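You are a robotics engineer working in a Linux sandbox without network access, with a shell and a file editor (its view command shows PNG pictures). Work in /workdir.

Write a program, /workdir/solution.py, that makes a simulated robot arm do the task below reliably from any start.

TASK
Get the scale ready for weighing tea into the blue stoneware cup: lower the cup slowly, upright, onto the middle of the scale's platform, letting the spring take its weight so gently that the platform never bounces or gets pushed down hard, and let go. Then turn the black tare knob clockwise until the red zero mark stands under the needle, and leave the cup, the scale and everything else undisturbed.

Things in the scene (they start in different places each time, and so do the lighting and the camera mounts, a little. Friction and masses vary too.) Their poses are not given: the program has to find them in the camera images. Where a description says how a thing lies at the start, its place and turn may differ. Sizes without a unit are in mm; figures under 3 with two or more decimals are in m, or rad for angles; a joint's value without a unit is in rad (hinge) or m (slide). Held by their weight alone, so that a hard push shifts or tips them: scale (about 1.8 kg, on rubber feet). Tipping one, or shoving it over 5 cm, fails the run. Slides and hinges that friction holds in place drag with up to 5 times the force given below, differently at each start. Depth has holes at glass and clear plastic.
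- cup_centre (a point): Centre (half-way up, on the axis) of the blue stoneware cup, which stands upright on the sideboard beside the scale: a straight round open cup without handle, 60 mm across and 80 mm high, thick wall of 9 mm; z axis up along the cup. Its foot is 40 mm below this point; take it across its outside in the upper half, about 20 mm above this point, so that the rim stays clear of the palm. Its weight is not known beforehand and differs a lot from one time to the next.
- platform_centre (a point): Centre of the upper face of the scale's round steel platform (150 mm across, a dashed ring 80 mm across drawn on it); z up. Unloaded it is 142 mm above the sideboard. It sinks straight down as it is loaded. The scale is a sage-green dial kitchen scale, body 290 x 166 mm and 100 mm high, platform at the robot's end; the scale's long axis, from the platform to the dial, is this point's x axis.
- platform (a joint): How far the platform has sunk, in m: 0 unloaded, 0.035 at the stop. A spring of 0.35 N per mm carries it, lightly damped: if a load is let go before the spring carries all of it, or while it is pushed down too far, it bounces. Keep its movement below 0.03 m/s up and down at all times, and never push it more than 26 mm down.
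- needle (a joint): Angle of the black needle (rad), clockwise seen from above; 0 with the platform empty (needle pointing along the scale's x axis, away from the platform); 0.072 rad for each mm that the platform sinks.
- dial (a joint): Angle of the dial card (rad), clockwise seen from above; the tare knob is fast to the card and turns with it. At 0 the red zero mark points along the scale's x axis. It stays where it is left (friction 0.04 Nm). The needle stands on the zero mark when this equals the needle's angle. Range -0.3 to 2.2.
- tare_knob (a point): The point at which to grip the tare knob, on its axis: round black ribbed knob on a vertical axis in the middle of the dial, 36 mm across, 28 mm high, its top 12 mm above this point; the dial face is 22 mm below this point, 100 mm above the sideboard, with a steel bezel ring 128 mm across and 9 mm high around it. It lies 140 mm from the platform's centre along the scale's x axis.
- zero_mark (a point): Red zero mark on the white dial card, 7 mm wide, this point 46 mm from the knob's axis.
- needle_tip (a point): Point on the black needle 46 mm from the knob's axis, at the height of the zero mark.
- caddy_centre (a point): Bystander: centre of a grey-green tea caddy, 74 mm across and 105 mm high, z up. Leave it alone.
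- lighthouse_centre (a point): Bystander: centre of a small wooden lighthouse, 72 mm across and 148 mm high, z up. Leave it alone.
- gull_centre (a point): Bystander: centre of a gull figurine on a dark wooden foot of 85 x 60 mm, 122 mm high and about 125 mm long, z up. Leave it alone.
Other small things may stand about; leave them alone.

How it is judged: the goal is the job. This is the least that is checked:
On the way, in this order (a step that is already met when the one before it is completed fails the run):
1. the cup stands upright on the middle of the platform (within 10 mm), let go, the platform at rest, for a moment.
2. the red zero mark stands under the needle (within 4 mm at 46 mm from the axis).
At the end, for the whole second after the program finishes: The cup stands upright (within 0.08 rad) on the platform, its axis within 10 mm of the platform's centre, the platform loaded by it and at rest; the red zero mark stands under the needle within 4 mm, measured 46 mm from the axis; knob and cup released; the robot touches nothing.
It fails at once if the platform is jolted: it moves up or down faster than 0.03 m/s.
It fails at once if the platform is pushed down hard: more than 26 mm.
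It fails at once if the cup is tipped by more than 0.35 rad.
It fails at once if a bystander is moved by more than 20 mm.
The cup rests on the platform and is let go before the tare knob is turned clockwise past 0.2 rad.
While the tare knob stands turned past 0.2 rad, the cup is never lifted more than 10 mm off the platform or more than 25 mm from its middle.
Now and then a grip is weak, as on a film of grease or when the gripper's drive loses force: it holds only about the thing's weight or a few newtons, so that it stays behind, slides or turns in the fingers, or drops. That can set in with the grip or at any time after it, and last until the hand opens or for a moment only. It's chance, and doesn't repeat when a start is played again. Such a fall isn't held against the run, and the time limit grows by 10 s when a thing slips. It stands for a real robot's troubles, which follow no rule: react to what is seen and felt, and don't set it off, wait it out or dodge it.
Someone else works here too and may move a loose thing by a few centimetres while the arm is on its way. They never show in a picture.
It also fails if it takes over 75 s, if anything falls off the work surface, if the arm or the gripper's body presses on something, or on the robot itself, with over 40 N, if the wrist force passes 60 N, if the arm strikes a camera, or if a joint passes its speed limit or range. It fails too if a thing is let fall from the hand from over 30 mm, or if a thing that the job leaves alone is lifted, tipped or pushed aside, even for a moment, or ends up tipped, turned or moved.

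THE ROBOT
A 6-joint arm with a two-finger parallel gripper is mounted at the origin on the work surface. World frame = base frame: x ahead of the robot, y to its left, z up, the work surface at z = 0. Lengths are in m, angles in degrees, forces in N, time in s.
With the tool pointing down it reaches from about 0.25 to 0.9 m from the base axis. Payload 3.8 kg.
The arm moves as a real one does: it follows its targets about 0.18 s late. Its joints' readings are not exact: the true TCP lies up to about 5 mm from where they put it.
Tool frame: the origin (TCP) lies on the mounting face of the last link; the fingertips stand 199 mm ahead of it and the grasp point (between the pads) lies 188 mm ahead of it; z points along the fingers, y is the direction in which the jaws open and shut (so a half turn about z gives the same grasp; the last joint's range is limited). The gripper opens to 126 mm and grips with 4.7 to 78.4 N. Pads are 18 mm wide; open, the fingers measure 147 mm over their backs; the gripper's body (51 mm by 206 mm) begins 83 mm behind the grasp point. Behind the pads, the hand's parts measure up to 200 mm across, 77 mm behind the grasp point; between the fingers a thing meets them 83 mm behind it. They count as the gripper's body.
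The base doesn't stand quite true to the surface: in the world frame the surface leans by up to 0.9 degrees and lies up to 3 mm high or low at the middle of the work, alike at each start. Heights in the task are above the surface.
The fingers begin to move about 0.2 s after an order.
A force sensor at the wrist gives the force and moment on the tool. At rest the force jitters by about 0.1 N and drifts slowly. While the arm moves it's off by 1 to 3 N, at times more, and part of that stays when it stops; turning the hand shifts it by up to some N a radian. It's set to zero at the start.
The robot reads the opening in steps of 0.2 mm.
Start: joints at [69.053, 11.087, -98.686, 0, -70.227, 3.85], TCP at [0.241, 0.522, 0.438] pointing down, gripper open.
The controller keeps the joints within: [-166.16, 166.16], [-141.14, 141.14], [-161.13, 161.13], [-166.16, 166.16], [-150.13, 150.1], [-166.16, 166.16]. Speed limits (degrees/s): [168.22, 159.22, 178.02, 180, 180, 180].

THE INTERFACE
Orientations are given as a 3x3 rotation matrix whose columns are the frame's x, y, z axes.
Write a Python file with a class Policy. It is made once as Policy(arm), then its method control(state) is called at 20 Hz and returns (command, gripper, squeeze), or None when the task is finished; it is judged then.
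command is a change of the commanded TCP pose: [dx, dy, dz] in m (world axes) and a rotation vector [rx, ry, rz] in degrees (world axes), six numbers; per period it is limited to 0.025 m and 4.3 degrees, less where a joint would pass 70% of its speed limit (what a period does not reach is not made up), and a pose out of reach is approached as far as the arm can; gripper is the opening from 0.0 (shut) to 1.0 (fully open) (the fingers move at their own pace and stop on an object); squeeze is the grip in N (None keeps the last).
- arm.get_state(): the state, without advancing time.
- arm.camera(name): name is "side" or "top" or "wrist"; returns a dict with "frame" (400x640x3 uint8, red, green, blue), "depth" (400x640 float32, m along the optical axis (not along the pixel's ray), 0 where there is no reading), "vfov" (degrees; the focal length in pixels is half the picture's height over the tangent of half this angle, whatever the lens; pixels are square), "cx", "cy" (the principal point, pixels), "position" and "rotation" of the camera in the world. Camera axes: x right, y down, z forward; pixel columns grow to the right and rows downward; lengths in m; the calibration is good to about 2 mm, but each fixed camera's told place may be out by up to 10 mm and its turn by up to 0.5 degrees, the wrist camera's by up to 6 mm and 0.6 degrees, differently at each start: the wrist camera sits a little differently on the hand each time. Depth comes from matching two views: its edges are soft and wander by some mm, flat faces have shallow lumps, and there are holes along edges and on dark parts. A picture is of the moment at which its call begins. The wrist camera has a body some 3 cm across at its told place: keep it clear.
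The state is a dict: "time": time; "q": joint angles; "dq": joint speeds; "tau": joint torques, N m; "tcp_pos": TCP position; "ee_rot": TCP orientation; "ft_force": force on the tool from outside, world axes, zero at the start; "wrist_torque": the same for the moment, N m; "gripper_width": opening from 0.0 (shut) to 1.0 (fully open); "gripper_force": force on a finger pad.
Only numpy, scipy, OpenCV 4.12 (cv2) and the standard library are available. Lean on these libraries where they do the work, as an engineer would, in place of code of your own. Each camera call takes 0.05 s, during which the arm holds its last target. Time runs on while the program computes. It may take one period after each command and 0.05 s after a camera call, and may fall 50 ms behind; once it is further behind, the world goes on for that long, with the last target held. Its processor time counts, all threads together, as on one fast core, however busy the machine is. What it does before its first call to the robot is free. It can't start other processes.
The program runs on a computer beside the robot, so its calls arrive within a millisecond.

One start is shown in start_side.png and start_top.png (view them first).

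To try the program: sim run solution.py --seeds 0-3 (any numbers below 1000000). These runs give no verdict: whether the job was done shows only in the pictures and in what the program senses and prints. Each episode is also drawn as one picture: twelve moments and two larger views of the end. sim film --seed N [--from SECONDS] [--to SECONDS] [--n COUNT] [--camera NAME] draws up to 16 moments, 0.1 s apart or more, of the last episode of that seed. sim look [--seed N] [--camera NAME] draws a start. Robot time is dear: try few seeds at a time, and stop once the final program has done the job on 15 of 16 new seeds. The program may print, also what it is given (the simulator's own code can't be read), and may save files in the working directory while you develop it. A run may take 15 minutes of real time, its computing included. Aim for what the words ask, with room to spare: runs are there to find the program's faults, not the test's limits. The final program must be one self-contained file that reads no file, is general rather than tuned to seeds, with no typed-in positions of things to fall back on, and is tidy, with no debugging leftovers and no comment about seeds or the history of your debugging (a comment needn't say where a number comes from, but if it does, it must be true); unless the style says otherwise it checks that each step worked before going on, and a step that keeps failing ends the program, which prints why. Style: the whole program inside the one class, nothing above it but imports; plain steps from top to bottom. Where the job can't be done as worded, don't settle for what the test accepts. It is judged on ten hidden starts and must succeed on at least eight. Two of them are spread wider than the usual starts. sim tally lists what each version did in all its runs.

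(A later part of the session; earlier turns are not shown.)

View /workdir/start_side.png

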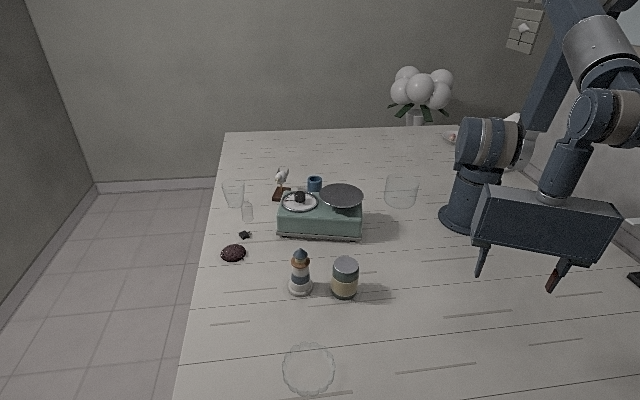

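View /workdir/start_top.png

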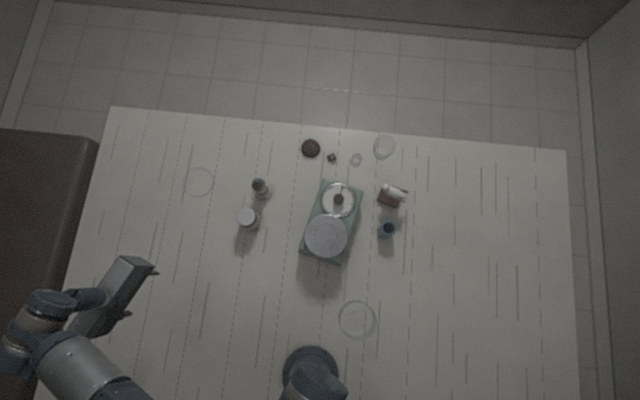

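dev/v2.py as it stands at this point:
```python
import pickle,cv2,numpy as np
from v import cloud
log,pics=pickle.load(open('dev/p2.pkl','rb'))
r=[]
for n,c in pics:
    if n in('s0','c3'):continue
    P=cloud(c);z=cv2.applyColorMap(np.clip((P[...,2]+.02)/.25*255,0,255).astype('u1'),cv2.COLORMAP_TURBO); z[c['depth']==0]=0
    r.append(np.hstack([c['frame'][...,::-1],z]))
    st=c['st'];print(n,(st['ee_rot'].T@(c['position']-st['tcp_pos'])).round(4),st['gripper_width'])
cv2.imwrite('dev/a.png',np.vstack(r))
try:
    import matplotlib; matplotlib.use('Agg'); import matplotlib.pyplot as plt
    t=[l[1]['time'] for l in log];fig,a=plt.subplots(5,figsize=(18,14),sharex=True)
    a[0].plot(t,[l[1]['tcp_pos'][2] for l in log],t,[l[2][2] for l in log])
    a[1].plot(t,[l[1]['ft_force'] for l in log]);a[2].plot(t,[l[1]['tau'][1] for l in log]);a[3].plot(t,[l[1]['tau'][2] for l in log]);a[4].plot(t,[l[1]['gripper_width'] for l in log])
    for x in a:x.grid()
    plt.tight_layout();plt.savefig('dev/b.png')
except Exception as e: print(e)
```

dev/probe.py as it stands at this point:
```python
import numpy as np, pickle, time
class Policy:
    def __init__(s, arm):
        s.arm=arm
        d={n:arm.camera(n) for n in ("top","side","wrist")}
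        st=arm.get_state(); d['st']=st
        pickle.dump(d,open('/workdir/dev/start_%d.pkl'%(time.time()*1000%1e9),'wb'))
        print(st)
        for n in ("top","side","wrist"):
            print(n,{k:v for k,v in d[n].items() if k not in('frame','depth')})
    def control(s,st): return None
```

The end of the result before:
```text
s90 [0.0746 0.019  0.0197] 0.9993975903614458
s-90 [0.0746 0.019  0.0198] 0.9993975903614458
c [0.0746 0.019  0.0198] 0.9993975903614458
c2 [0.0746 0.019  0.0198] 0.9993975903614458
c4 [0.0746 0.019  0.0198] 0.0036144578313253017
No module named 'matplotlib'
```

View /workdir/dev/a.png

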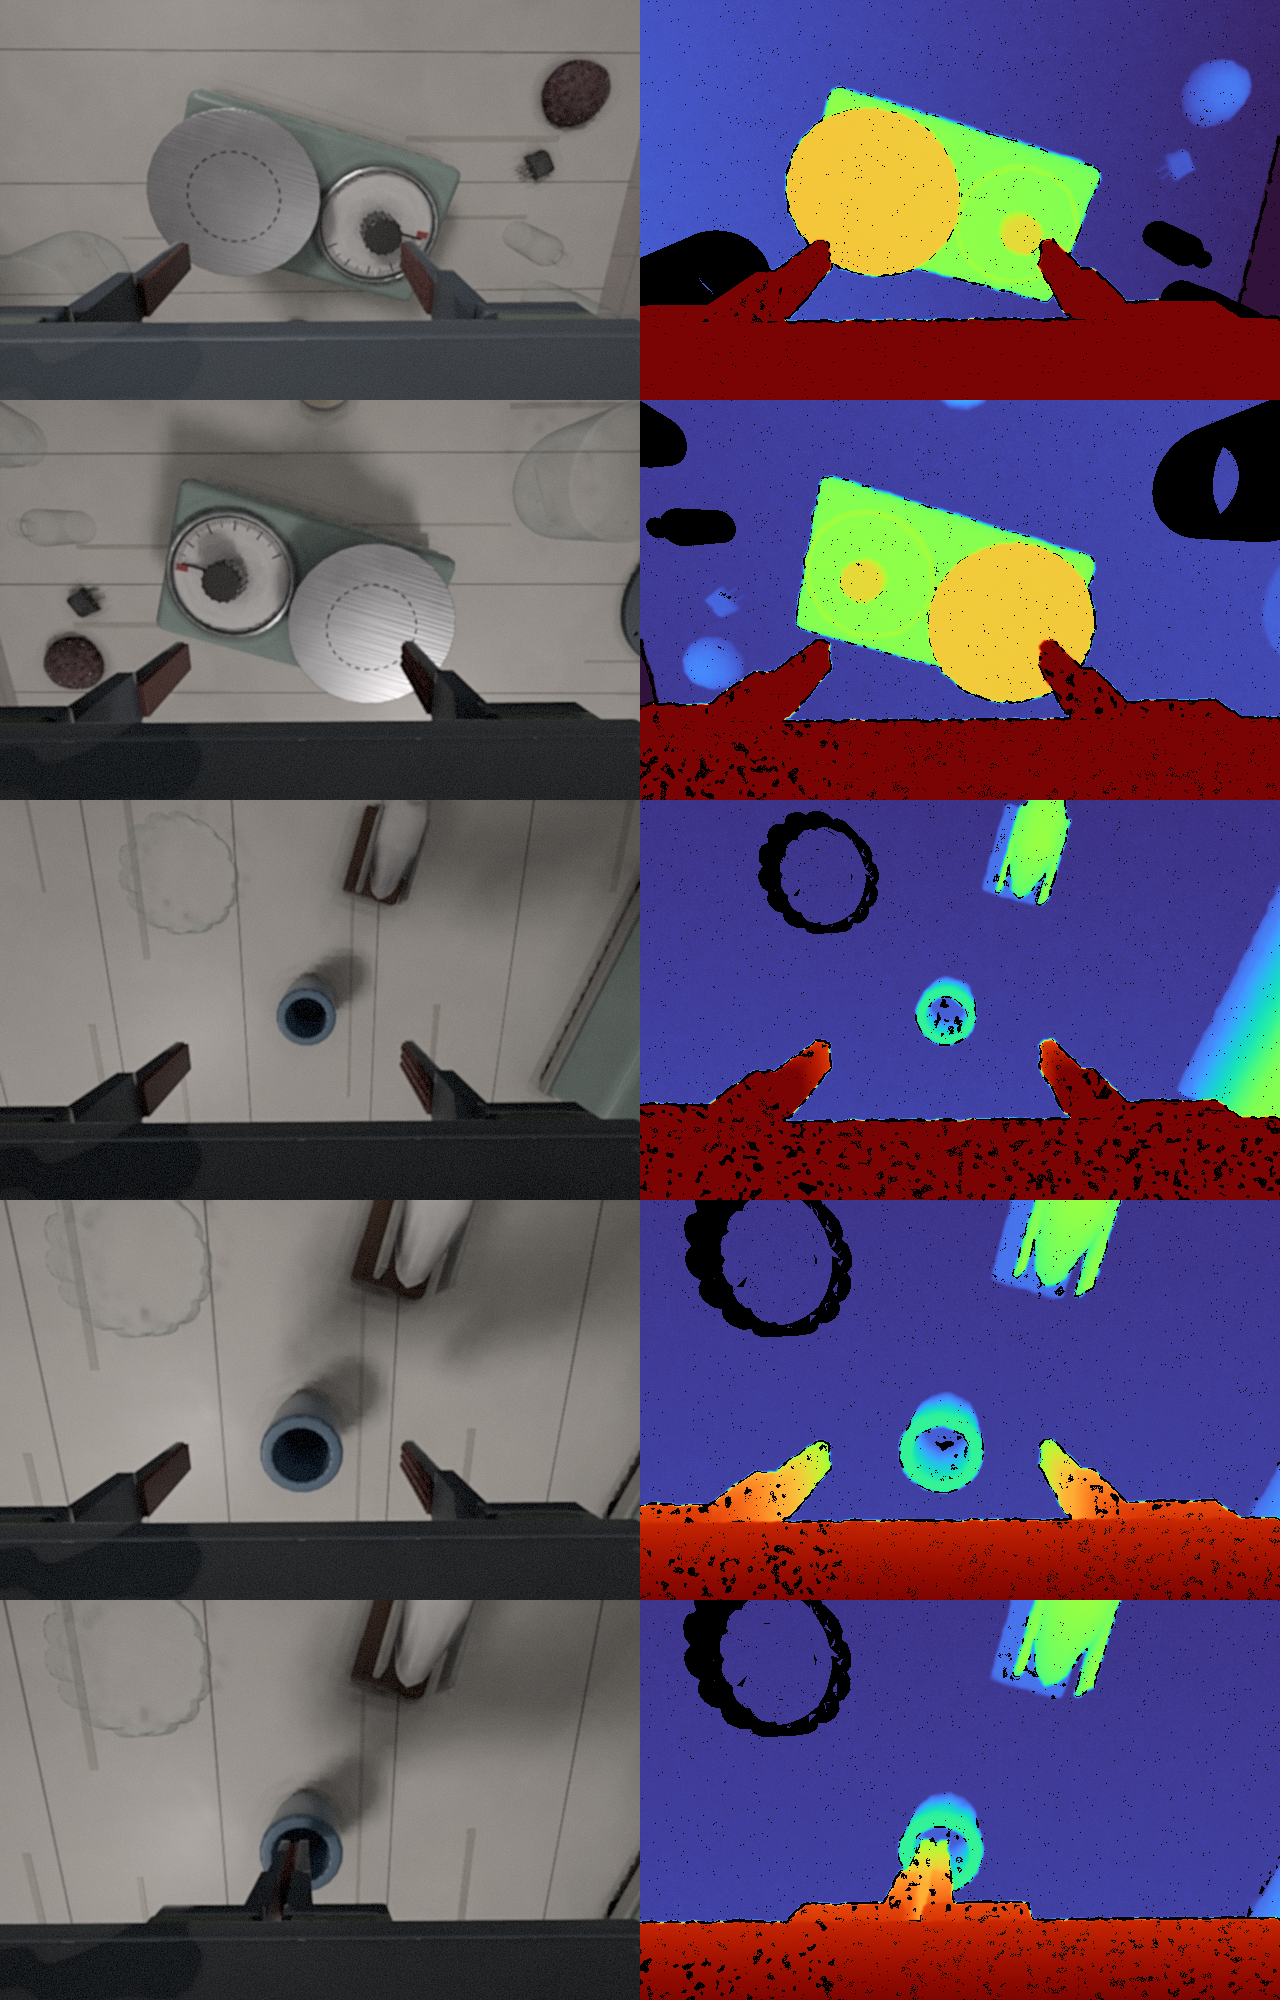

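```bash
cd /workdir; cat > dev/pl.py <<'E'
import cv2,numpy as np
def plot(t,series,fn,W=1800,H=230):
    t=np.array(t);out=[]
    for name,y in series:
        y=np.array(y,float).reshape(len(t),-1);im=np.full((H,W,3),255,'u1');lo,hi=np.nanmin(y),np.nanmax(y)+1e-9
        X=70+(t-t[0])/(t[-1]-t[0])*(W-80)
        for v in np.linspace(lo,hi,6):
            yy=int(H-15-(v-lo)/(hi-lo)*(H-30));cv2.line(im,(70,yy),(W,yy),(225,)*3);cv2.putText(im,'%.4g'%v,(0,yy+4),0,.42,(0,0,0))
        for s in range(int(t[0])+1,int(t[-1])+1):
            xx=int(np.interp(s,t,X));cv2.line(im,(xx,0),(xx,H),(230,)*3);cv2.putText(im,str(s),(xx,H-2),0,.35,(0,0,0))
        for k in range(y.shape[1]):
            cv2.polylines(im,[np.c_[X,H-15-(y[:,k]-lo)/(hi-lo)*(H-30)].astype('i4')],False,[(0,0,220),(0,150,0),(220,0,0),(0,0,0)][k%4])
        cv2.putText(im,name,(80,14),0,.5,(0,0,0));out.append(im)
    cv2.imwrite(fn,np.vstack(out))
E
cat > dev/v3.py <<'E'
import pickle,numpy as np
from pl import plot
log,pics=pickle.load(open('dev/p2.pkl','rb'))
g=lambda k:np.array([l[1][k] for l in log])
t=g('time');m=t>12
plot(t,[('z',g('tcp_pos')[:,2]),('fxy',g('ft_force')[:,:2]),('fz',g('ft_force')[:,2]),('tau1',np.clip(g('tau')[:,1],-70,-45)),('tau2',g('tau')[:,2]),('w',g('gripper_width'))],'dev/b.png')
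for a in range(15,54):
    k=(t>=a)&(t<a+1);print(a,g('tcp_pos')[k,2].mean().round(4),g('ft_force')[k].mean(0).round(2),g('ft_force')[k,2].std().round(2),g('tau')[k].mean(0).round(3))
E
python3 dev/v3.py
```

View /workdir/dev/b.png

```text
15 0.2989 [ 5.11 -4.7  -0.04] 0.06 [ 5.6200e+00 -3.3981e+01  1.1285e+01  1.4540e+00  2.8340e+00  3.1000e-02]
16 0.2989 [ 5.12 -4.66 -0.04] 0.07 [ 5.6200e+00 -3.3986e+01  1.1284e+01  1.4540e+00  2.8340e+00  3.0000e-02]
17 0.2989 [ 5.08 -4.68 -0.07] 0.08 [  5.019 -44.518  13.535   1.94    1.251   0.093]
18 0.3007 [ 5.11 -4.86 -0.09] 0.15 [  2.822 -75.055  27.353   3.282  -2.761   0.324]
19 0.3027 [ 5.24 -4.99 -0.11] 0.07 [  0.539 -74.85   32.388   1.221  -2.739   0.553]
20 0.3027 [ 5.29 -4.98 -0.05] 0.05 [ -1.477 -73.876  33.611  -1.07   -2.617   0.511]
21 0.3027 [ 5.27 -4.83 -0.05] 0.11 [ -3.31  -42.295  27.771  -3.158   1.276   0.284]
22 0.2997 [ 5.09 -4.65 -0.03] 0.14 [ -5.594 -18.239  12.785  -4.873   2.829  -0.041]
23 0.2989 [ 5.16 -4.69 -0.1 ] 0.05 [ -7.874 -18.022  10.476  -4.649   2.828  -0.362]
24 0.2989 [ 5.17 -4.74 -0.16] 0.08 [ -9.53  -37.766  13.718  -4.107   0.377  -0.54 ]
25 0.3051 [ 5.04 -4.8  -0.01] 0.21 [-11.741 -75.089  31.041  -2.236  -2.748  -0.348]
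26 0.3088 [ 5.05 -4.77  0.24] 0.08 [-14.025 -74.723  31.926  -0.287  -2.735  -0.129]
27 0.3088 [ 5.05 -4.8   0.23] 0.04 [-16.246 -73.491  31.655   1.61   -2.568   0.086]
28 0.3073 [ 5.09 -4.76  0.16] 0.13 [-18.365 -30.832  18.716   3.232   2.083   0.296]
29 0.2995 [ 5.05 -4.73  0.02] 0.15 [-17.29  -18.054  11.349   1.624   2.834   0.539]
30 0.2988 [ 5.07 -4.72 -0.06] 0.08 [ -5.179 -17.972  11.283  -0.771   2.83    0.519]
31 0.299 [ 5.08 -4.68 -0.03] 0.15 [  6.567 -42.289  17.247  -2.97    0.151   0.433]
32 0.3119 [ 5.06 -4.71  0.05] 0.18 [ 16.311 -74.423  32.09   -4.798  -2.754   0.093]
33 0.3187 [ 4.98 -4.65  0.26] 0.08 [ 11.317 -74.267  32.139  -3.141  -2.735  -0.289]
34 0.3188 [ 4.98 -4.67  0.23] 0.06 [  4.483 -73.267  31.904  -1.103  -2.592  -0.545]
35 0.3148 [ 4.92 -4.74  0.25] 0.23 [ -2.045 -26.56   16.511   0.835   2.321  -0.376]
36 0.3008 [ 5.05 -4.66  0.19] 0.17 [ -8.988 -18.051  11.377   2.866   2.835  -0.129]
37 0.2988 [ 5.06 -4.71  0.21] 0.08 [-15.93  -17.981  11.275   3.176   2.814   0.129]
38 0.3006 [ 5.24 -4.71  0.07] 0.33 [-14.777 -48.089  20.225   2.481  -0.185   0.38 ]
39 0.3361 [ 5.   -4.56  0.04] 0.21 [ -4.127 -74.085  32.55    0.237  -2.802   0.558]
40 0.3581 [ 5.06 -4.63 -0.07] 0.07 [  6.454 -72.958  33.088  -2.033  -2.736   0.591]
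41 0.3586 [ 5.06 -4.59 -0.04] 0.08 [ 16.207 -75.05   34.153  -4.278  -2.578   0.515]
42 0.3458 [ 5.18 -4.7   0.1 ] 0.21 [ 12.179 -21.093  14.36   -4.221   2.667   0.237]
43 0.3066 [ 5.05 -4.59  0.08] 0.15 [  4.211 -18.059  11.593  -1.989   2.855  -0.121]
44 0.299 [ 4.96 -4.7   0.08] 0.06 [ -3.782 -16.696  10.737   0.056   2.828  -0.428]
45 0.311 [ 5.01 -4.78 -0.22] 0.6 [-11.773 -53.471  22.995   2.104  -0.559  -0.505]
46 0.3923 [ 5.04 -4.79  0.  ] 0.22 [-17.276 -70.004  33.259   2.93   -2.748  -0.449]
47 0.3992 [ 4.99 -4.67 -0.01] 0.1 [ -9.072 -71.253  32.86    0.781  -2.46   -0.473]
48 0.3478 [ 5.17 -4.76  0.06] 0.48 [  1.447 -14.596  11.681  -1.382   2.999  -0.41 ]
49 0.2991 [ 5.05 -4.65  0.16] 0.11 [ 11.983 -16.577  10.997  -3.73    2.795  -0.153]
50 0.2981 [ 5.18 -4.62  0.07] 0.11 [ 17.005 -18.441  11.546  -4.867   2.657   0.109]
51 0.2981 [ 5.17 -4.65  0.02] 0.07 [ 16.099 -18.363  11.543  -4.65    2.603   0.206]
52 0.2981 [ 5.18 -4.65 -0.02] 0.08 [ 16.1   -18.363  11.546  -4.651   2.602   0.206]
53 0.2981 [ 5.14 -4.66  0.01] 0.06 [ 16.099 -18.362  11.547  -4.649   2.6     0.205]
```

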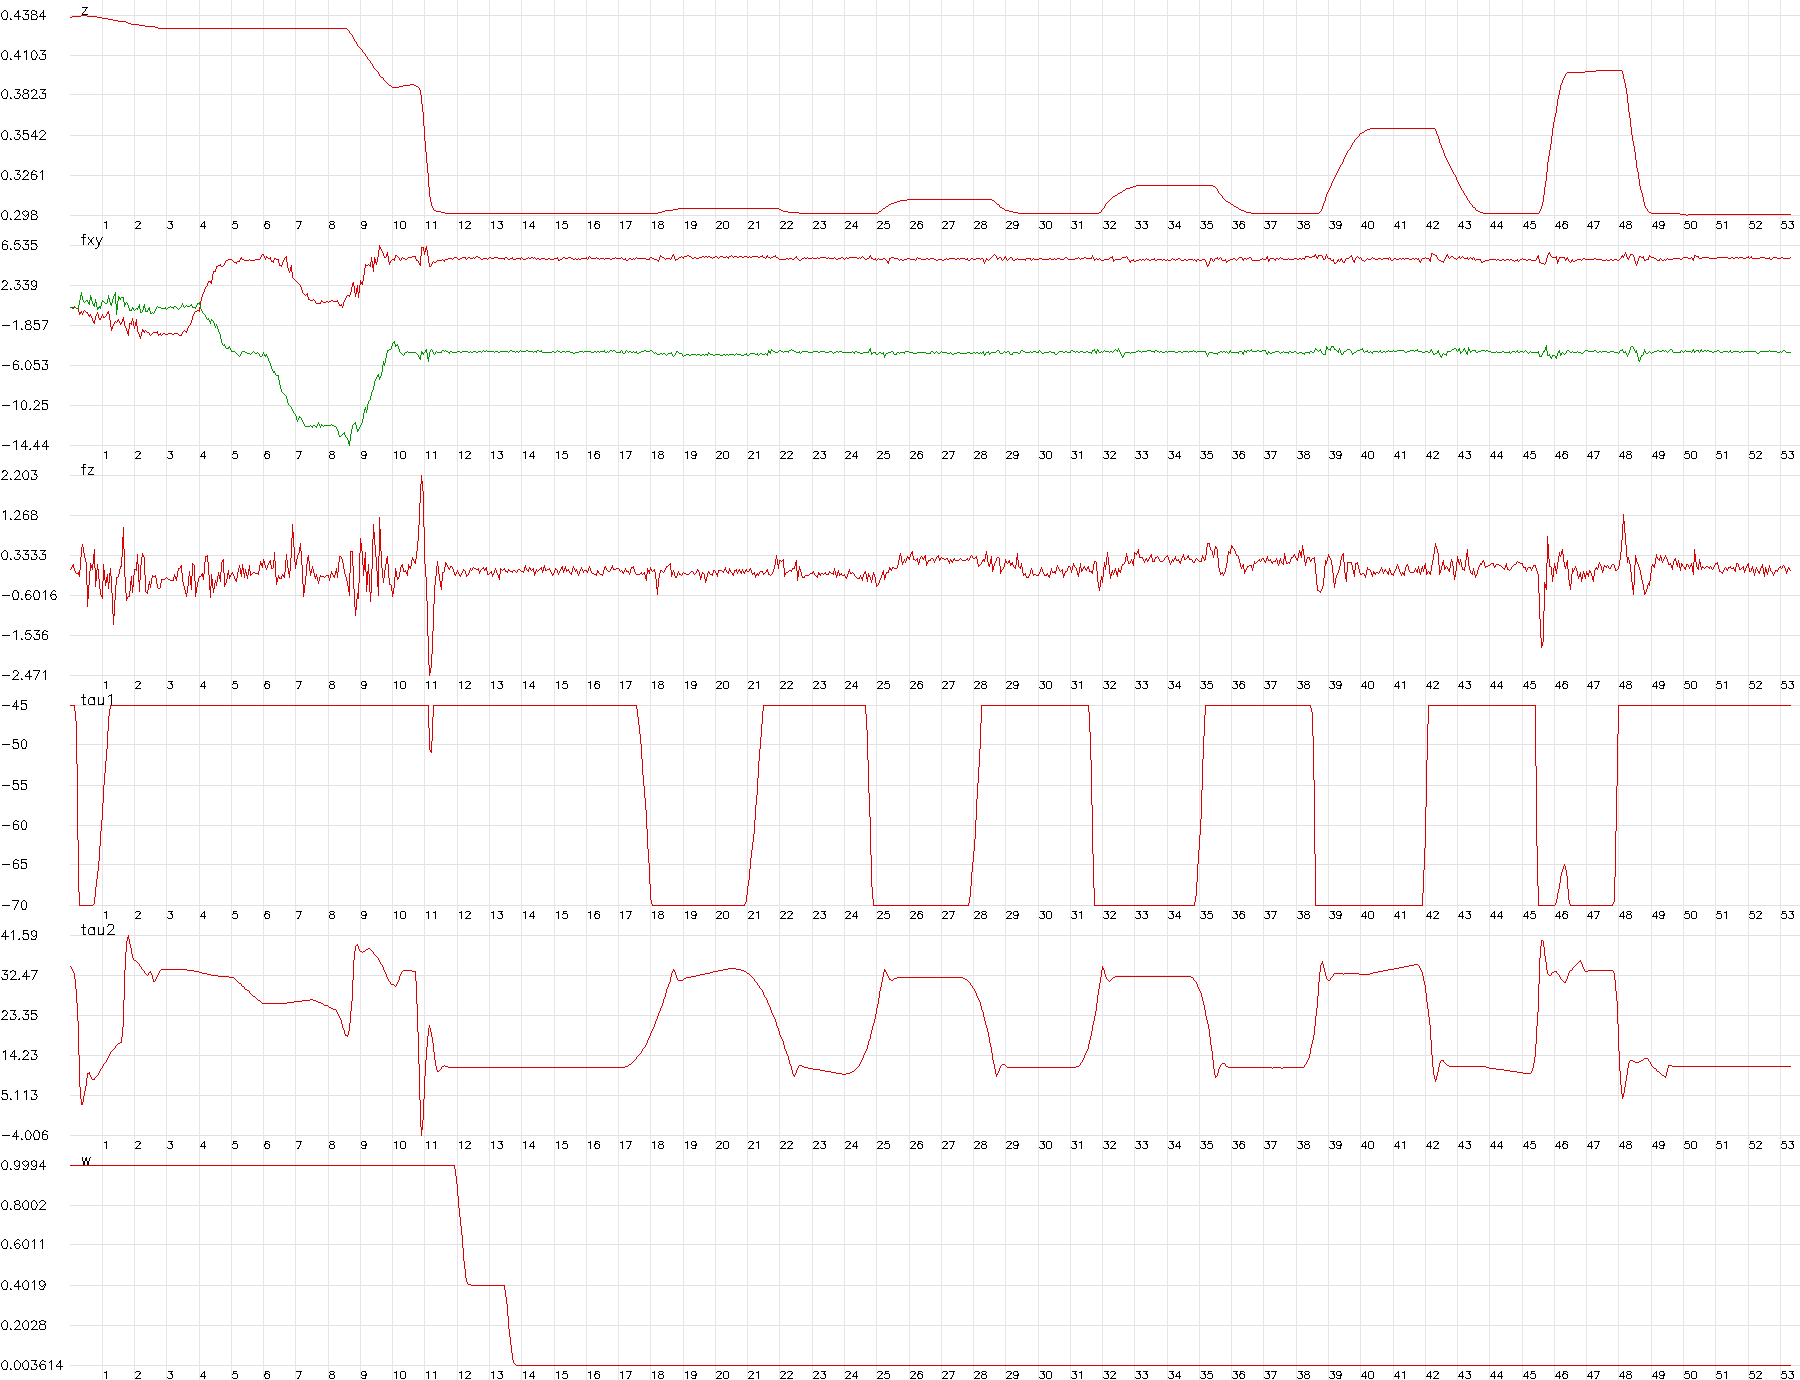

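```bash
cd /workdir; cat > dev/v4.py <<'E'
import pickle,numpy as np,cv2
log,pics=pickle.load(open('dev/p2.pkl','rb'))
d=dict(pics)
cv2.imwrite('dev/a.png',np.hstack([cv2.resize(d['s-90']['frame'][90:250,150:310,::-1],None,fx=5,fy=5,interpolation=cv2.INTER_CUBIC),cv2.resize(d['s0']['frame'][0:400,120:520,::-1],None,fx=2,fy=2,interpolation=cv2.INTER_CUBIC)]))
t=np.array([l[1]['time'] for l in log]);z=np.array([l[1]['tcp_pos'][2] for l in log]);c=np.array([l[2][2] for l in log])
np.set_printoptions(linewidth=200,suppress=True)
for a,b in((27.5,30.5),(34.5,37),(48.5,50.5)):
    k=(t>a)&(t<b);print(np.round(np.diff(z[k])*2e4));print(np.round((z-c)[k]*1e3,1))
E
python3 dev/v4.py
```

View /workdir/dev/a.png

```text
[ -0.   0.  -0.  -0.   0.   0.   0.  -0.   0.  -0.  -0.   0.   0.  -0.   0.  -0.   0.  -0.  -0.  -2. -12. -17. -17. -19. -21. -20. -17. -13.  -9.  -7.  -6.  -6.  -6.  -5.  -5.  -4.  -4.  -3.  -2.
  -2.  -1.  -1.  -0.  -0.   0.  -0.  -0.  -0.   0.  -0.  -0.   0.  -0.   0.  -0.  -0.   0.  -0.]
[0.9 1.  1.1 1.2 1.3 1.5 1.7 2.  2.2 2.5 2.8 3.1 3.4 3.8 4.1 4.5 4.9 5.3 5.6 6.  6.3 6.1 5.6 5.1 4.5 3.8 3.2 2.6 2.3 2.1 2.  1.9 1.8 1.7 1.6 1.4 1.3 1.2 1.1 1.  0.9 0.9 0.8 0.8 0.8 0.8 0.8 0.8 0.8
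 0.8 0.8 0.8 0.8 0.8 0.8 0.8 0.8 0.8 0.8]
[  0.   0.  -0.   0.   0.  -0.  -0.  -0.   0.  -0.  -0.  -0.   0.  -0.   0.  -0.  -1. -12. -20. -29. -35. -35. -31. -26. -21. -18. -16. -15. -15. -15. -14. -13. -13. -12. -11. -10.  -9.  -8.  -7.
  -6.  -4.  -3.  -2.  -1.  -1.  -0.   0.   0.]
[0.8 0.8 0.9 1.1 1.3 1.6 1.9 2.2 2.6 3.1 3.6 4.2 4.8 5.4 6.  6.7 7.4 8.1 8.3 8.1 7.4 6.4 5.4 4.6 4.1 3.8 3.6 3.5 3.4 3.3 3.2 3.  2.8 2.7 2.5 2.4 2.2 2.  1.8 1.6 1.5 1.3 1.1 1.  0.9 0.9 0.9 0.9 0.9]
[-136. -125. -112.  -97.  -78.  -59.  -39.  -20.   -7.   -0.   -0.    0.   -0.    0.    0.    0.   -0.    0.   -3.   -4.   -3.   -1.    0.   -0.    0.    0.   -5.   -6.   -4.   -2.   -0.    0.    0.
   -0.    0.    1.   -0.    0.]
[21.7 19.6 17.1 14.2 11.1  7.7  4.7  2.8  1.8  1.4  1.4  1.4  1.4  1.4  1.4  1.4  1.4  1.4  1.4  1.3  1.1  0.9  0.9  0.9  0.9  0.9  0.9  0.6  0.4  0.2  0.1  0.   0.1  0.1  0.1  0.1  0.1  0.1  0.1]
```

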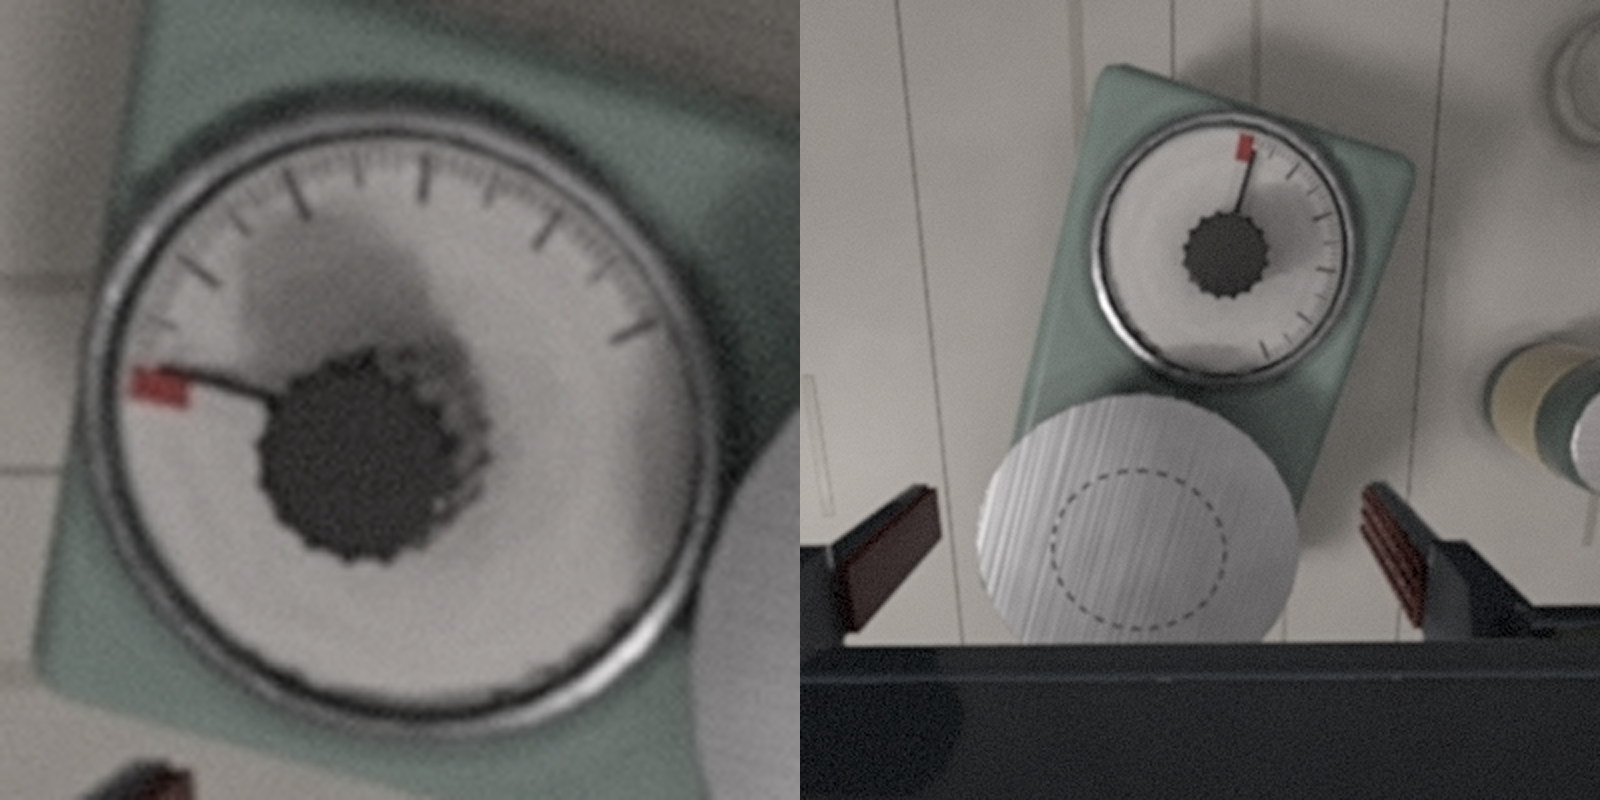

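```bash
cd /workdir; cat > solution.py <<'E'
import cv2
import numpy as np
from scipy import ndimage
from scipy.spatial.transform import Rotation


class Policy:
    """Sets the cup on the spring scale and turns the tare knob to zero it.

    job() holds the steps. Steps are generators that yield one command a period.
    Lengths are in m and angles in rad. Places are given in a frame that is level
    with the sideboard; the hand's place is that of its grasp point.
    """

    PERIOD = 0.05
    TCP_TO_GRASP = 0.188
    FULL_OPENING = 0.126
    CUP_RADIUS, CUP_BORE, CUP_HEIGHT, CUP_GRIP = 0.030, 0.021, 0.080, 0.060
    PLATFORM_RADIUS, PLATFORM_HEIGHT = 0.075, 0.142
    KNOB_RADIUS, KNOB_TOP, KNOB_GRIP, KNOB_OFFSET = 0.018, 0.134, 0.124, 0.140
    DIAL_HEIGHT = 0.102
    SPRING = 350.0
    MAX_SINK = 0.024
    TRAVEL_HEIGHT = 0.250
    TRIES = 3

    def __init__(self, arm):
        self.arm = arm
        self.state = arm.get_state()
        self.level = np.eye(3)
        self.surface_z = 0.0
        self.camera_turn = np.eye(3)
        self.camera_shift = np.zeros(3)
        self.sent = self.state["tcp_pos"], self.state["ee_rot"]
        self.goal = self.hand()
        self.yaw = np.arctan2(self.state["ee_rot"][1, 0], self.state["ee_rot"][0, 0])
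        self.opening = self.FULL_OPENING
        self.squeeze = 20.0
        self.steps = self.job()

    def control(self, state):
        self.state = state
        try:
            return next(self.steps, None)
        except RuntimeError as why:
            print(f"Stopped: {why}")
            return None

    # ------------------------------------------------------------------ the job

    def job(self):
        self.survey()
        yield from self.calibrate_over_scale()
        for _ in range(self.TRIES):
            if (yield from self.pick_cup()) and (yield from self.carry_cup()):
                break
            yield from self.recover_cup()
        else:
            raise RuntimeError("the cup keeps slipping from the fingers")
        yield from self.land_cup()
        yield from self.release_cup()
        yield from self.tare()
        self.check_cup_on_platform()
        print("Done: the cup stands on the platform and the scale is tared.")

    def survey(self):
        """Find the scale and the cup roughly, and all that is in the way, from above."""
        view = self.view("top")
        points = view["points"]
        normal, offset = self.fit_surface(points)
        height = points @ normal - offset
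        ahead = points[..., 0] > 0.2
        labels, count = ndimage.label(ahead & (height > 0.045) & (height < 0.2))
        things = [labels == i for i in 1 + np.flatnonzero(np.bincount(labels.ravel())[1:] > 40)]
        if not things:
            raise RuntimeError("nothing is seen on the sideboard")

        scale = max(things, key=lambda m: np.sum(m & (abs(height - self.PLATFORM_HEIGHT) < 0.01)))
        self.platform = np.median(points[scale & (height > 0.132)][:, :2], axis=0)
        along = points[scale][:, :2].mean(axis=0) - self.platform
        self.scale_yaw = np.arctan2(along[1], along[0])

        colour = view["frame"].astype(float) + 1
        blueness = colour[..., 2] / colour[..., 0]
        cups = [m for m in things if m.sum() < 400 and np.percentile(height[m], 90) < 0.095]
        if not cups:
            raise RuntimeError("the cup is not seen")
        cup = max(cups, key=lambda m: np.median(blueness[m]))
        self.cup = points[cup][:, :2].mean(axis=0)
        others = ahead & (height > 0.02) & (height < 0.2) & ~ndimage.binary_dilation(cup, iterations=4)
        self.obstacles = np.c_[points[others][:, :2], height[others]]

    def calibrate_over_scale(self):
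        """View the scale with the hand turned two ways. What turns with the hand is the
        wrist camera's mounting error; what stays is the true slope and place."""
        yaws = self.scale_yaw + np.array([np.pi / 2, -0.3])
        shots = []
        for yaw in yaws:
            yield from self.move([*(self.platform - 0.04 * self.heading(yaw)), self.TRAVEL_HEIGHT], yaw, 0.3)
            yield from self.wait(0.5)
            shots.append((self.arm.camera("wrist"), self.state["ee_rot"]))
        turns = np.vstack([np.c_[np.eye(2), tool[:2, :2]] for _, tool in shots])

        slopes = [self.fit_surface(self.unproject(*shot)["points"])[0][:2] for shot in shots]
        nx, ny, ex, ey = np.linalg.solve(turns, np.concatenate(slopes))
        self.camera_turn = Rotation.from_rotvec([-ey, ex, 0]).as_matrix()
        self.level = Rotation.from_rotvec([-ny, nx, 0]).as_matrix()
        self.surface_z = np.mean([self.surface_height(self.unproject(*shot)) for shot in shots])
        self.goal = self.hand()

        places = [self.find_platform(self.unproject(*shot))[:2] for shot in shots]
        x, y, ex, ey = np.linalg.solve(turns, np.concatenate(places))
        self.camera_shift = np.array([-ex, -ey, 0])
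        self.platform = np.array([x, y])
        self.knob = self.platform + self.KNOB_OFFSET * self.heading(self.scale_yaw)
        self.knob = self.find_knob(self.unproject(*shots[-1]))[:2]
        self.scale_yaw = np.arctan2(*(self.knob - self.platform)[::-1])

    def pick_cup(self):
        """Grip the cup and lift it a little. True if it came along."""
        self.opening = 0.100
        yaw = self.clearest_yaw()
        yield from self.move([*self.cup, 0.20], yaw, 0.3)
        for height in (0.115, self.CUP_GRIP):
            for _ in range(self.TRIES):
                yield from self.wait(0.35)
                expected = self.cup
                self.cup = self.find_cup(self.view("wrist"), expected, self.CUP_HEIGHT, 0.07)[:2]
                if np.linalg.norm(self.cup - self.goal[:2]) < 0.008 or height > self.CUP_HEIGHT:
                    break
                yield from self.move([*self.cup, self.goal[2]], self.clearest_yaw(), 0.1)
            yield from self.move([*self.cup, height], None, 0.08)
        yield from self.wait(0.3)
        self.empty_force = yield from self.mean_force(0.7)
        if not (yield from self.grip(2 * self.CUP_RADIUS, 35.0)):
            return False
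        self.hold = self.cup_in_hand(np.array([0, 0, self.CUP_HEIGHT - self.CUP_GRIP]))
        yield from self.move(self.goal + [0, 0, 0.015], None, 0.025)
        yield from self.wait(0.4)
        self.weight = self.empty_force - (yield from self.mean_force(0.7))
        return self.weight > 0.6 and self.cup_sits_firmly()

    def carry_cup(self):
        """Bring the cup over the platform's centre. True if it is still held well."""
        height = self.PLATFORM_HEIGHT + self.CUP_GRIP + 0.028
        yield from self.move([*self.goal[:2], height], None, 0.12)
        yield from self.move([*self.platform, height], self.scale_yaw, 0.15)
        yield from self.wait(0.5)
        if not self.cup_sits_firmly():
            return False
        view = self.view("wrist")
        platform = self.find_platform(view)
        rim = self.find_cup(view, self.hand()[:2], self.hand()[2] + self.hold[2], 0.015)
        self.platform = platform[:2]
        self.touch_z = self.hand()[2] - (rim[2] - self.CUP_HEIGHT - platform[2])
        yield from self.move([*(self.goal[:2] + platform[:2] - rim[:2]), self.touch_z + 0.006], None, 0.02)
        return True

    def recover_cup(self):
        raise RuntimeError("slip")
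        yield

    def land_cup(self):
        """Lower the cup steadily until the spring carries all its weight."""
        balance = []
        while True:
            z = self.hand()[2]
            load = self.empty_force - self.state["ft_force"][2]
            if z < self.touch_z - 0.002:
                balance.append(z - load / self.SPRING)
            target = np.mean(balance[-40:]) if len(balance) > 5 else self.touch_z - self.weight / self.SPRING
            if z - target < 0.0002:
                break
            if z < self.touch_z - self.MAX_SINK:
                raise RuntimeError("the spring does not take the cup's weight")
            self.goal[2] -= self.PERIOD * np.clip(1.5 * (z - target), 0.001, 0.006)
            yield self.command()
        yield from self.wait(0.8)

    def release_cup(self):
        self.squeeze = 4.7
        yield from self.wait(1.0)
        width = self.width()
        for self.opening in np.linspace(width - 0.002, width + 0.002, 60):
            yield self.command()
        self.opening = 0.090
        yield from self.wait(1.5)
        yield from self.move([*self.goal[:2], self.TRAVEL_HEIGHT], None, 0.08)

    def tare(self):
        """Read the dial from straight above and turn the knob until the two agree."""
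        for turns in range(self.TRIES + 1):
            above = self.knob - 0.075 * self.heading(self.scale_yaw)
            yield from self.move([*above, self.TRAVEL_HEIGHT], self.scale_yaw, 0.15)
            yield from self.wait(0.5)
            view = self.view("wrist")
            self.knob = self.find_knob(view)[:2]
            needle, mark = self.read_dial(view)
            if abs(needle - mark) < 0.035:
                return
            if turns < self.TRIES:
                yield from self.turn_knob(needle - mark)
        raise RuntimeError("the zero mark does not come to stand under the needle")

    def turn_knob(self, angle):
        """Turn the knob clockwise, with the hand lying across the scale to clear the cup."""
        self.opening = 0.060
        yield from self.move([*self.knob, self.TRAVEL_HEIGHT], self.scale_yaw + angle / 2, 0.15)
        yield from self.move([*self.knob, 0.160], None, 0.12)
        yield from self.wait(0.4)
        self.knob = self.find_knob(self.view("wrist"))[:2]
        yield from self.move([*self.knob, self.KNOB_GRIP], None, 0.05)
        yield from self.wait(0.4)
        if (yield from self.grip(2 * self.KNOB_RADIUS, 30.0)):
            yield from self.move(self.goal, self.yaw - angle, turn_speed=0.5)
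            yield from self.wait(0.5)
        self.opening = 0.060
        yield from self.wait(0.6)
        yield from self.move([*self.goal[:2], self.TRAVEL_HEIGHT], None, 0.12)

    def check_cup_on_platform(self):
        pass

    # ------------------------------------------------------------ hand and arm

    @staticmethod
    def heading(yaw):
        return np.array([np.cos(yaw), np.sin(yaw)])

    def hand(self):
        grasp = self.state["tcp_pos"] + self.TCP_TO_GRASP * self.state["ee_rot"][:, 2]
        return grasp @ self.level - [0, 0, self.surface_z]

    def width(self):
        return self.state["gripper_width"] * self.FULL_OPENING

    def command(self):
        """The command that takes the arm's target to self.goal and self.yaw."""
        position = self.level @ (self.goal + [0, 0, self.surface_z + self.TCP_TO_GRASP])
        rotation = self.level @ Rotation.from_euler("xz", [np.pi, self.yaw]).as_matrix()
        shift = position - self.sent[0]
        turn = Rotation.from_matrix(rotation @ self.sent[1].T).as_rotvec(degrees=True)
        self.sent = position, rotation
        return np.r_[shift, turn], self.opening / self.FULL_OPENING, self.squeeze

    def wait(self, seconds):
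        for _ in range(round(seconds / self.PERIOD)):
            yield self.command()

    def move(self, goal, yaw=None, speed=0.1, turn_speed=0.9):
        """Move in a straight line at the given mean speeds, easing in and out."""
        start, start_yaw = self.goal.copy(), self.yaw
        shift = np.array(goal) - start
        turn = 0.0 if yaw is None else yaw - start_yaw
        seconds = max(np.linalg.norm(shift) / speed, abs(turn) / turn_speed, 0.2)
        for phase in np.linspace(0, np.pi, int(seconds / self.PERIOD) + 2)[1:]:
            share = (1 - np.cos(phase)) / 2
            self.goal, self.yaw = start + share * shift, start_yaw + share * turn
            yield self.command()

    def mean_force(self, seconds):
        readings = []
        for command in self.wait(seconds):
            yield command
            readings.append(self.state["ft_force"][2])
        return np.mean(readings)

    def grip(self, size, squeeze):
        """Close lightly, then squeeze. True if a thing of this size is in the fingers."""
        self.squeeze = 5.0
        for self.opening in np.arange(self.width(), size - 0.006, -0.003):
            yield self.command()
        self.opening = 0.0
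        yield from self.wait(0.4)
        self.squeeze = squeeze
        yield from self.wait(0.4)
        return abs(self.width() - size) < 0.005

    def clearest_yaw(self):
        """The hand's turn at the cup that keeps fingers and body clear of other things."""
        offsets, tall = self.obstacles[:, :2] - self.cup, self.obstacles[:, 2] > 0.115

        def merit(yaw):
            x, y = abs(offsets @ self.heading(yaw)), abs(offsets @ self.heading(yaw + np.pi / 2))
            half_x, half_y = np.where(tall, 0.026, 0.012), np.where(tall, 0.103, 0.068)
            gaps = np.hypot(np.maximum(x - half_x, 0), np.maximum(y - half_y, 0))
            return min(gaps.min(), 0.04) - 0.003 * abs(yaw - self.scale_yaw)

        return max(self.scale_yaw + np.radians(np.arange(-90, 91, 10)), key=merit)

    def cup_in_hand(self, expected):
        hand = self.hand()
        rim = self.find_cup(self.view("wrist"), hand[:2], hand[2] + expected[2], 0.015)
        return np.r_[Rotation.from_euler("z", -self.yaw).apply(rim - hand)]

    def cup_sits_firmly(self):
        if abs(self.width() - 2 * self.CUP_RADIUS) > 0.005:
            return False
        return np.linalg.norm(self.cup_in_hand(self.hold) - self.hold) < 0.004

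    # ------------------------------------------------------------------ seeing

    def view(self, name):
        return self.unproject(self.arm.camera(name), self.state["ee_rot"] if name == "wrist" else None)

    def unproject(self, shot, tool):
        """Add each pixel's place to a picture, correcting the wrist camera's pose."""
        position, rotation = shot["position"], shot["rotation"]
        if tool is not None:
            position = position + tool @ self.camera_shift
            rotation = tool @ self.camera_turn.T @ tool.T @ rotation
        position, rotation = position @ self.level - [0, 0, self.surface_z], self.level.T @ rotation
        rows, columns = shot["depth"].shape
        focal = rows / 2 / np.tan(np.radians(shot["vfov"]) / 2)
        matrix = np.array([[focal, 0, shot["cx"]], [0, focal, shot["cy"]], [0, 0, 1]])
        depth = np.where(shot["depth"] > 0, shot["depth"], np.nan)
        v, u = np.mgrid[:rows, :columns].astype(np.float32)
        to_world = np.c_[rotation @ np.linalg.inv(matrix), position]
        points = cv2.transform(cv2.merge([u * depth, v * depth, depth]), to_world)
        return {"frame": shot["frame"], "points": points, "position": position, "project": matrix @ rotation.T}

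    @staticmethod
    def fit_surface(points):
        """Normal and offset of the sideboard's plane."""
        points = points[::4, ::4].reshape(-1, 3).astype(float)
        points = points[(abs(points[:, 2]) < 0.035) & (abs(points[:, 0] - 0.5) < 0.3) & (abs(points[:, 1]) < 0.5)]
        if len(points) < 200:
            raise RuntimeError("the sideboard is not seen")
        terms, keep = np.c_[points[:, :2], np.ones(len(points))], slice(None)
        for _ in range(5):
            plane = np.linalg.lstsq(terms[keep], points[keep, 2], rcond=None)[0]
            misfit = points[:, 2] - terms @ plane
            keep = abs(misfit) < 2.5 * misfit[keep].std()
        return np.array([-plane[0], -plane[1], 1]), plane[2]

    @staticmethod
    def surface_height(view):
        heights = view["points"][::4, ::4, 2]
        return np.median(heights[abs(heights) < 0.025])

    @staticmethod
    def sample(view, image, x, y, z, interpolation=cv2.INTER_LINEAR):
        """What an image shows at the places x, y on the level plane at height z."""
        rays = (np.dstack([x, y, np.full_like(x, z)]) - view["position"]) @ view["project"].T
        pixels = (rays[..., :2] / rays[..., 2:]).astype(np.float32)
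        return cv2.remap(image.astype(np.float32), pixels, None, interpolation, borderValue=(np.nan,) * 3)

    def find_round(self, view, near, z, reach, outer, inner=0.0):
        """Centre of the level disc or ring whose top is near height z, or None."""
        step, band = 0.001, 0.004
        span = np.arange(-round((outer + band) / step), round((outer + band) / step) + 1) * step
        radius = np.hypot(*np.meshgrid(span, span))
        face = (radius <= outer) & (radius >= inner)
        edge = (radius > outer - band) & (radius <= outer + band) | (abs(radius - inner) < band) & (inner > 0)
        template = np.where(face, 1, -1).astype(np.float32) * edge
        for reach in (reach, 0.005):
            half = len(span) // 2 + round(reach / step)
            offsets = np.arange(-half, half + 1) * step
            x, y = np.meshgrid(near[0] + offsets, near[1] + offsets)
            above = self.sample(view, view["points"][..., 2], x, y, z, cv2.INTER_NEAREST) - z
            evidence = (abs(above) < 0.007).astype(np.float32) - (above < -0.007)
            score = cv2.matchTemplate(evidence, template, cv2.TM_CCORR)
            row, column = np.unravel_index(score.argmax(), score.shape)
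            window = np.s_[row:row + len(span), column:column + len(span)]
            on_face = above[window][face & (evidence[window] > 0)]
            if len(on_face) < 0.3 * face.sum() or score.max() < 0.25 * edge.sum():
                return None
            peak = np.maximum(score - 0.9 * score.max(), 0)
            row, column = ndimage.center_of_mass(peak)
            near = near[:2] + (np.array([column, row]) - round(reach / step)) * step
            z += np.median(on_face)
        return np.r_[near, z]

    def find_platform(self, view):
        found = self.find_round(view, self.platform, self.PLATFORM_HEIGHT, 0.05, self.PLATFORM_RADIUS)
        if found is None:
            raise RuntimeError("the platform is not seen")
        return found

    def find_knob(self, view):
        found = self.find_round(view, self.knob, self.KNOB_TOP, 0.03, self.KNOB_RADIUS)
        if found is None:
            raise RuntimeError("the knob is not seen")
        return found

    def find_cup(self, view, near, z, reach):
        found = self.find_round(view, near, z, reach, self.CUP_RADIUS, self.CUP_BORE)
        if found is None:
            raise RuntimeError("the cup is not seen")
        return found

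    def read_dial(self, view):
        """Angles of the needle and of the zero mark, clockwise from the scale's axis."""
        angles = np.arange(-0.6, 2.5, 0.005)

        def ring(inner, outer):
            angle, radius = np.meshgrid(self.scale_yaw - angles, np.arange(inner, outer, 0.001))
            x, y = self.knob[0] + radius * np.cos(angle), self.knob[1] + radius * np.sin(angle)
            return np.log(self.sample(view, view["frame"], x, y, self.DIAL_HEIGHT) + 5)

        def peak(profile, least, name):
            if not profile.max() > least:
                raise RuntimeError(f"the {name} is not seen")
            labels = ndimage.label(profile > profile.max() / 2)[0]
            return angles[labels == labels[profile.argmax()]].mean()

        grey = ring(0.025, 0.039).mean(axis=(0, 2))
        colour = ring(0.044, 0.053).mean(axis=0)
        redness = colour[:, 0] - colour[:, 1:].mean(axis=1)
        return (peak(ndimage.black_tophat(grey, 50), 0.2, "needle"),
                peak(redness - np.median(redness), 0.2, "zero mark"))
E
cat > dev/mk.py <<'E'
# builds dev/run.py = solution + logging
src=open('/workdir/solution.py').read().replace('class Policy:','class Base:')
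src+='''
import pickle,sys,hashlib,time
np.set_printoptions(precision=4,suppress=True,linewidth=160)
class Arm:
    def __init__(s,a,p): s.a=a;s.p=p
    def get_state(s): return s.a.get_state()
    def camera(s,n):
        c=s.a.camera(n); s.p.pics.append((n,s.p.tag,getattr(s.p,'state',None),c)); return c
class Policy(Base):
    def __init__(s,arm):
        s.pics=[];s.log=[];s.tag='';s.notes={}
        super().__init__(Arm(arm,s))
    def say(s,*a): print('%.2f'%s.state['time'],*a)
    def control(s,st):
        try: r=super().control(st)
        except Exception:
            import traceback; print(traceback.format_exc()); r=None
        s.log.append((s.tag,st,s.goal.copy(),s.hand(),s.opening,s.yaw))
        if r is None:
            d={k:v for k,v in s.__dict__.items() if isinstance(v,(np.ndarray,float,np.floating))}
            name='%08d'%(time.time()*1000%1e8); print('log',name)
            pickle.dump((s.log,s.pics,d),open('/workdir/dev/log/%s.pkl'%name,'wb'))
        return r
    def peek(s,what):
        v=s.view('wrist')
        try: s.say('PEEK',what,np.array(Base.read_dial(s,v)))
        except RuntimeError as e: s.say('PEEK',what,e)
def wrapgen(n,after=None):
    f=getattr(Base,n,None)
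    if f is None: return
    def g(s,*a,**k):
        old=s.tag;s.tag=n;r=yield from f(s,*a,**k);s.tag=old
        s.say(n,'->',r,*(after(s) if after else ()));return r
    setattr(Policy,n,g)
def wrap(n):
    f=getattr(Base,n,None)
    if f is None: return
    def g(s,*a,**k):
        r=f(s,*a,**k);s.say('  ',n,None if r is None else np.array(r));return r
    setattr(Policy,n,g)
wrapgen('calibrate_over_scale',lambda s:(np.degrees(Rotation.from_matrix(s.level).as_rotvec()),np.degrees(Rotation.from_matrix(s.camera_turn).as_rotvec()),s.camera_shift,'%.4f'%s.surface_z))
wrapgen('pick_cup',lambda s:(getattr(s,'weight',None),getattr(s,'empty_force',None),s.yaw-s.scale_yaw))
wrapgen('land_cup',lambda s:('sink',s.touch_z-s.hand()[2]))
for n in 'carry_cup recover_cup release_cup turn_knob'.split(): wrapgen(n)
wrapgen('grip',lambda s:(s.width(),s.state['gripper_force']))
for n in 'find_platform find_knob find_cup read_dial cup_in_hand'.split(): wrap(n)
'''
import sys
for p in sys.argv[1:]: src+=open(p).read()
open('/workdir/dev/run.py','w').write(src)
E
cat > dev/peek.py <<'E'
_rel=Policy.release_cup
def rel(s):
    s.peek('before')
    g=_rel(s); done=False; z=s.goal[2]
    for c in g:
        if not done and s.goal[2]>z+1e-5: s.peek('after'); done=True
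        yield c
Policy.release_cup=rel
E
mkdir -p dev/log; python3 dev/mk.py dev/peek.py; sim run dev/run.py --seeds 0
```

```text
seed 0: ran (42.4 s)
  peaks (forces smoothed over 0.04 s; joint_speed as a share of its limit): {'wrist_N': 18.42, 'joint_speed': 0.47}
  printed:
    5.25    find_platform [ 0.4463 -0.0083  0.1427]
    5.25    find_platform [ 0.4451 -0.0028  0.1422]
    5.25    find_knob [ 0.5799 -0.0453  0.1362]
    5.25 calibrate_over_scale -> None [-0.0737  0.812   0.    ] [-0.4221  0.0767  0.    ] [0.0035 0.0006 0.    ] 0.0038
    6.95    find_cup [0.513  0.3786 0.0785]
    8.45    find_cup [0.513  0.3773 0.0791]
    11.80 grip -> True 0.058977108433734944 34.99788227520696
    11.80    find_cup [0.5134 0.3751 0.0792]
    11.80    cup_in_hand [ 0.0016 -0.0024  0.0186]
    13.55    find_cup [0.5142 0.3745 0.0942]
    13.55    cup_in_hand [ 0.0015 -0.0023  0.0186]
    13.55 pick_cup -> True 4.531844856272172 -0.10785686975301534 0.0
    18.00    find_cup [ 0.449  -0.0071  0.2495]
    18.00    cup_in_hand [ 0.0015 -0.0021  0.0187]
    18.00    find_platform [ 0.4472 -0.0052  0.1425]
    18.00    find_cup [ 0.4489 -0.0073  0.2495]
    19.15 carry_cup -> True
    24.00 land_cup -> None sink 0.01256834233355461
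    24.00 PEEK before the needle is not seen
    29.55 PEEK after the needle is not seen
    30.35 release_cup -> None
    31.30    find_knob [ 0.5821 -0.0455  0.1366]
    31.30    read_dial [ 0.9225 -0.1125]
    33.15    find_knob [ 0.5847 -0.0468  0.1375]
    35.65 grip -> True 0.035522891566265064 30.000952184200287
    39.95 turn_knob -> None
    41.05    find_knob [ 0.5823 -0.0459  0.1366]
    41.05    read_dial [0.935  0.9425]
    Done: the cup stands on the platform and the scale is tared.
    log 21824868
seed 0 drawn, picture: /workdir/pics/film_8_0.png
1 run
```

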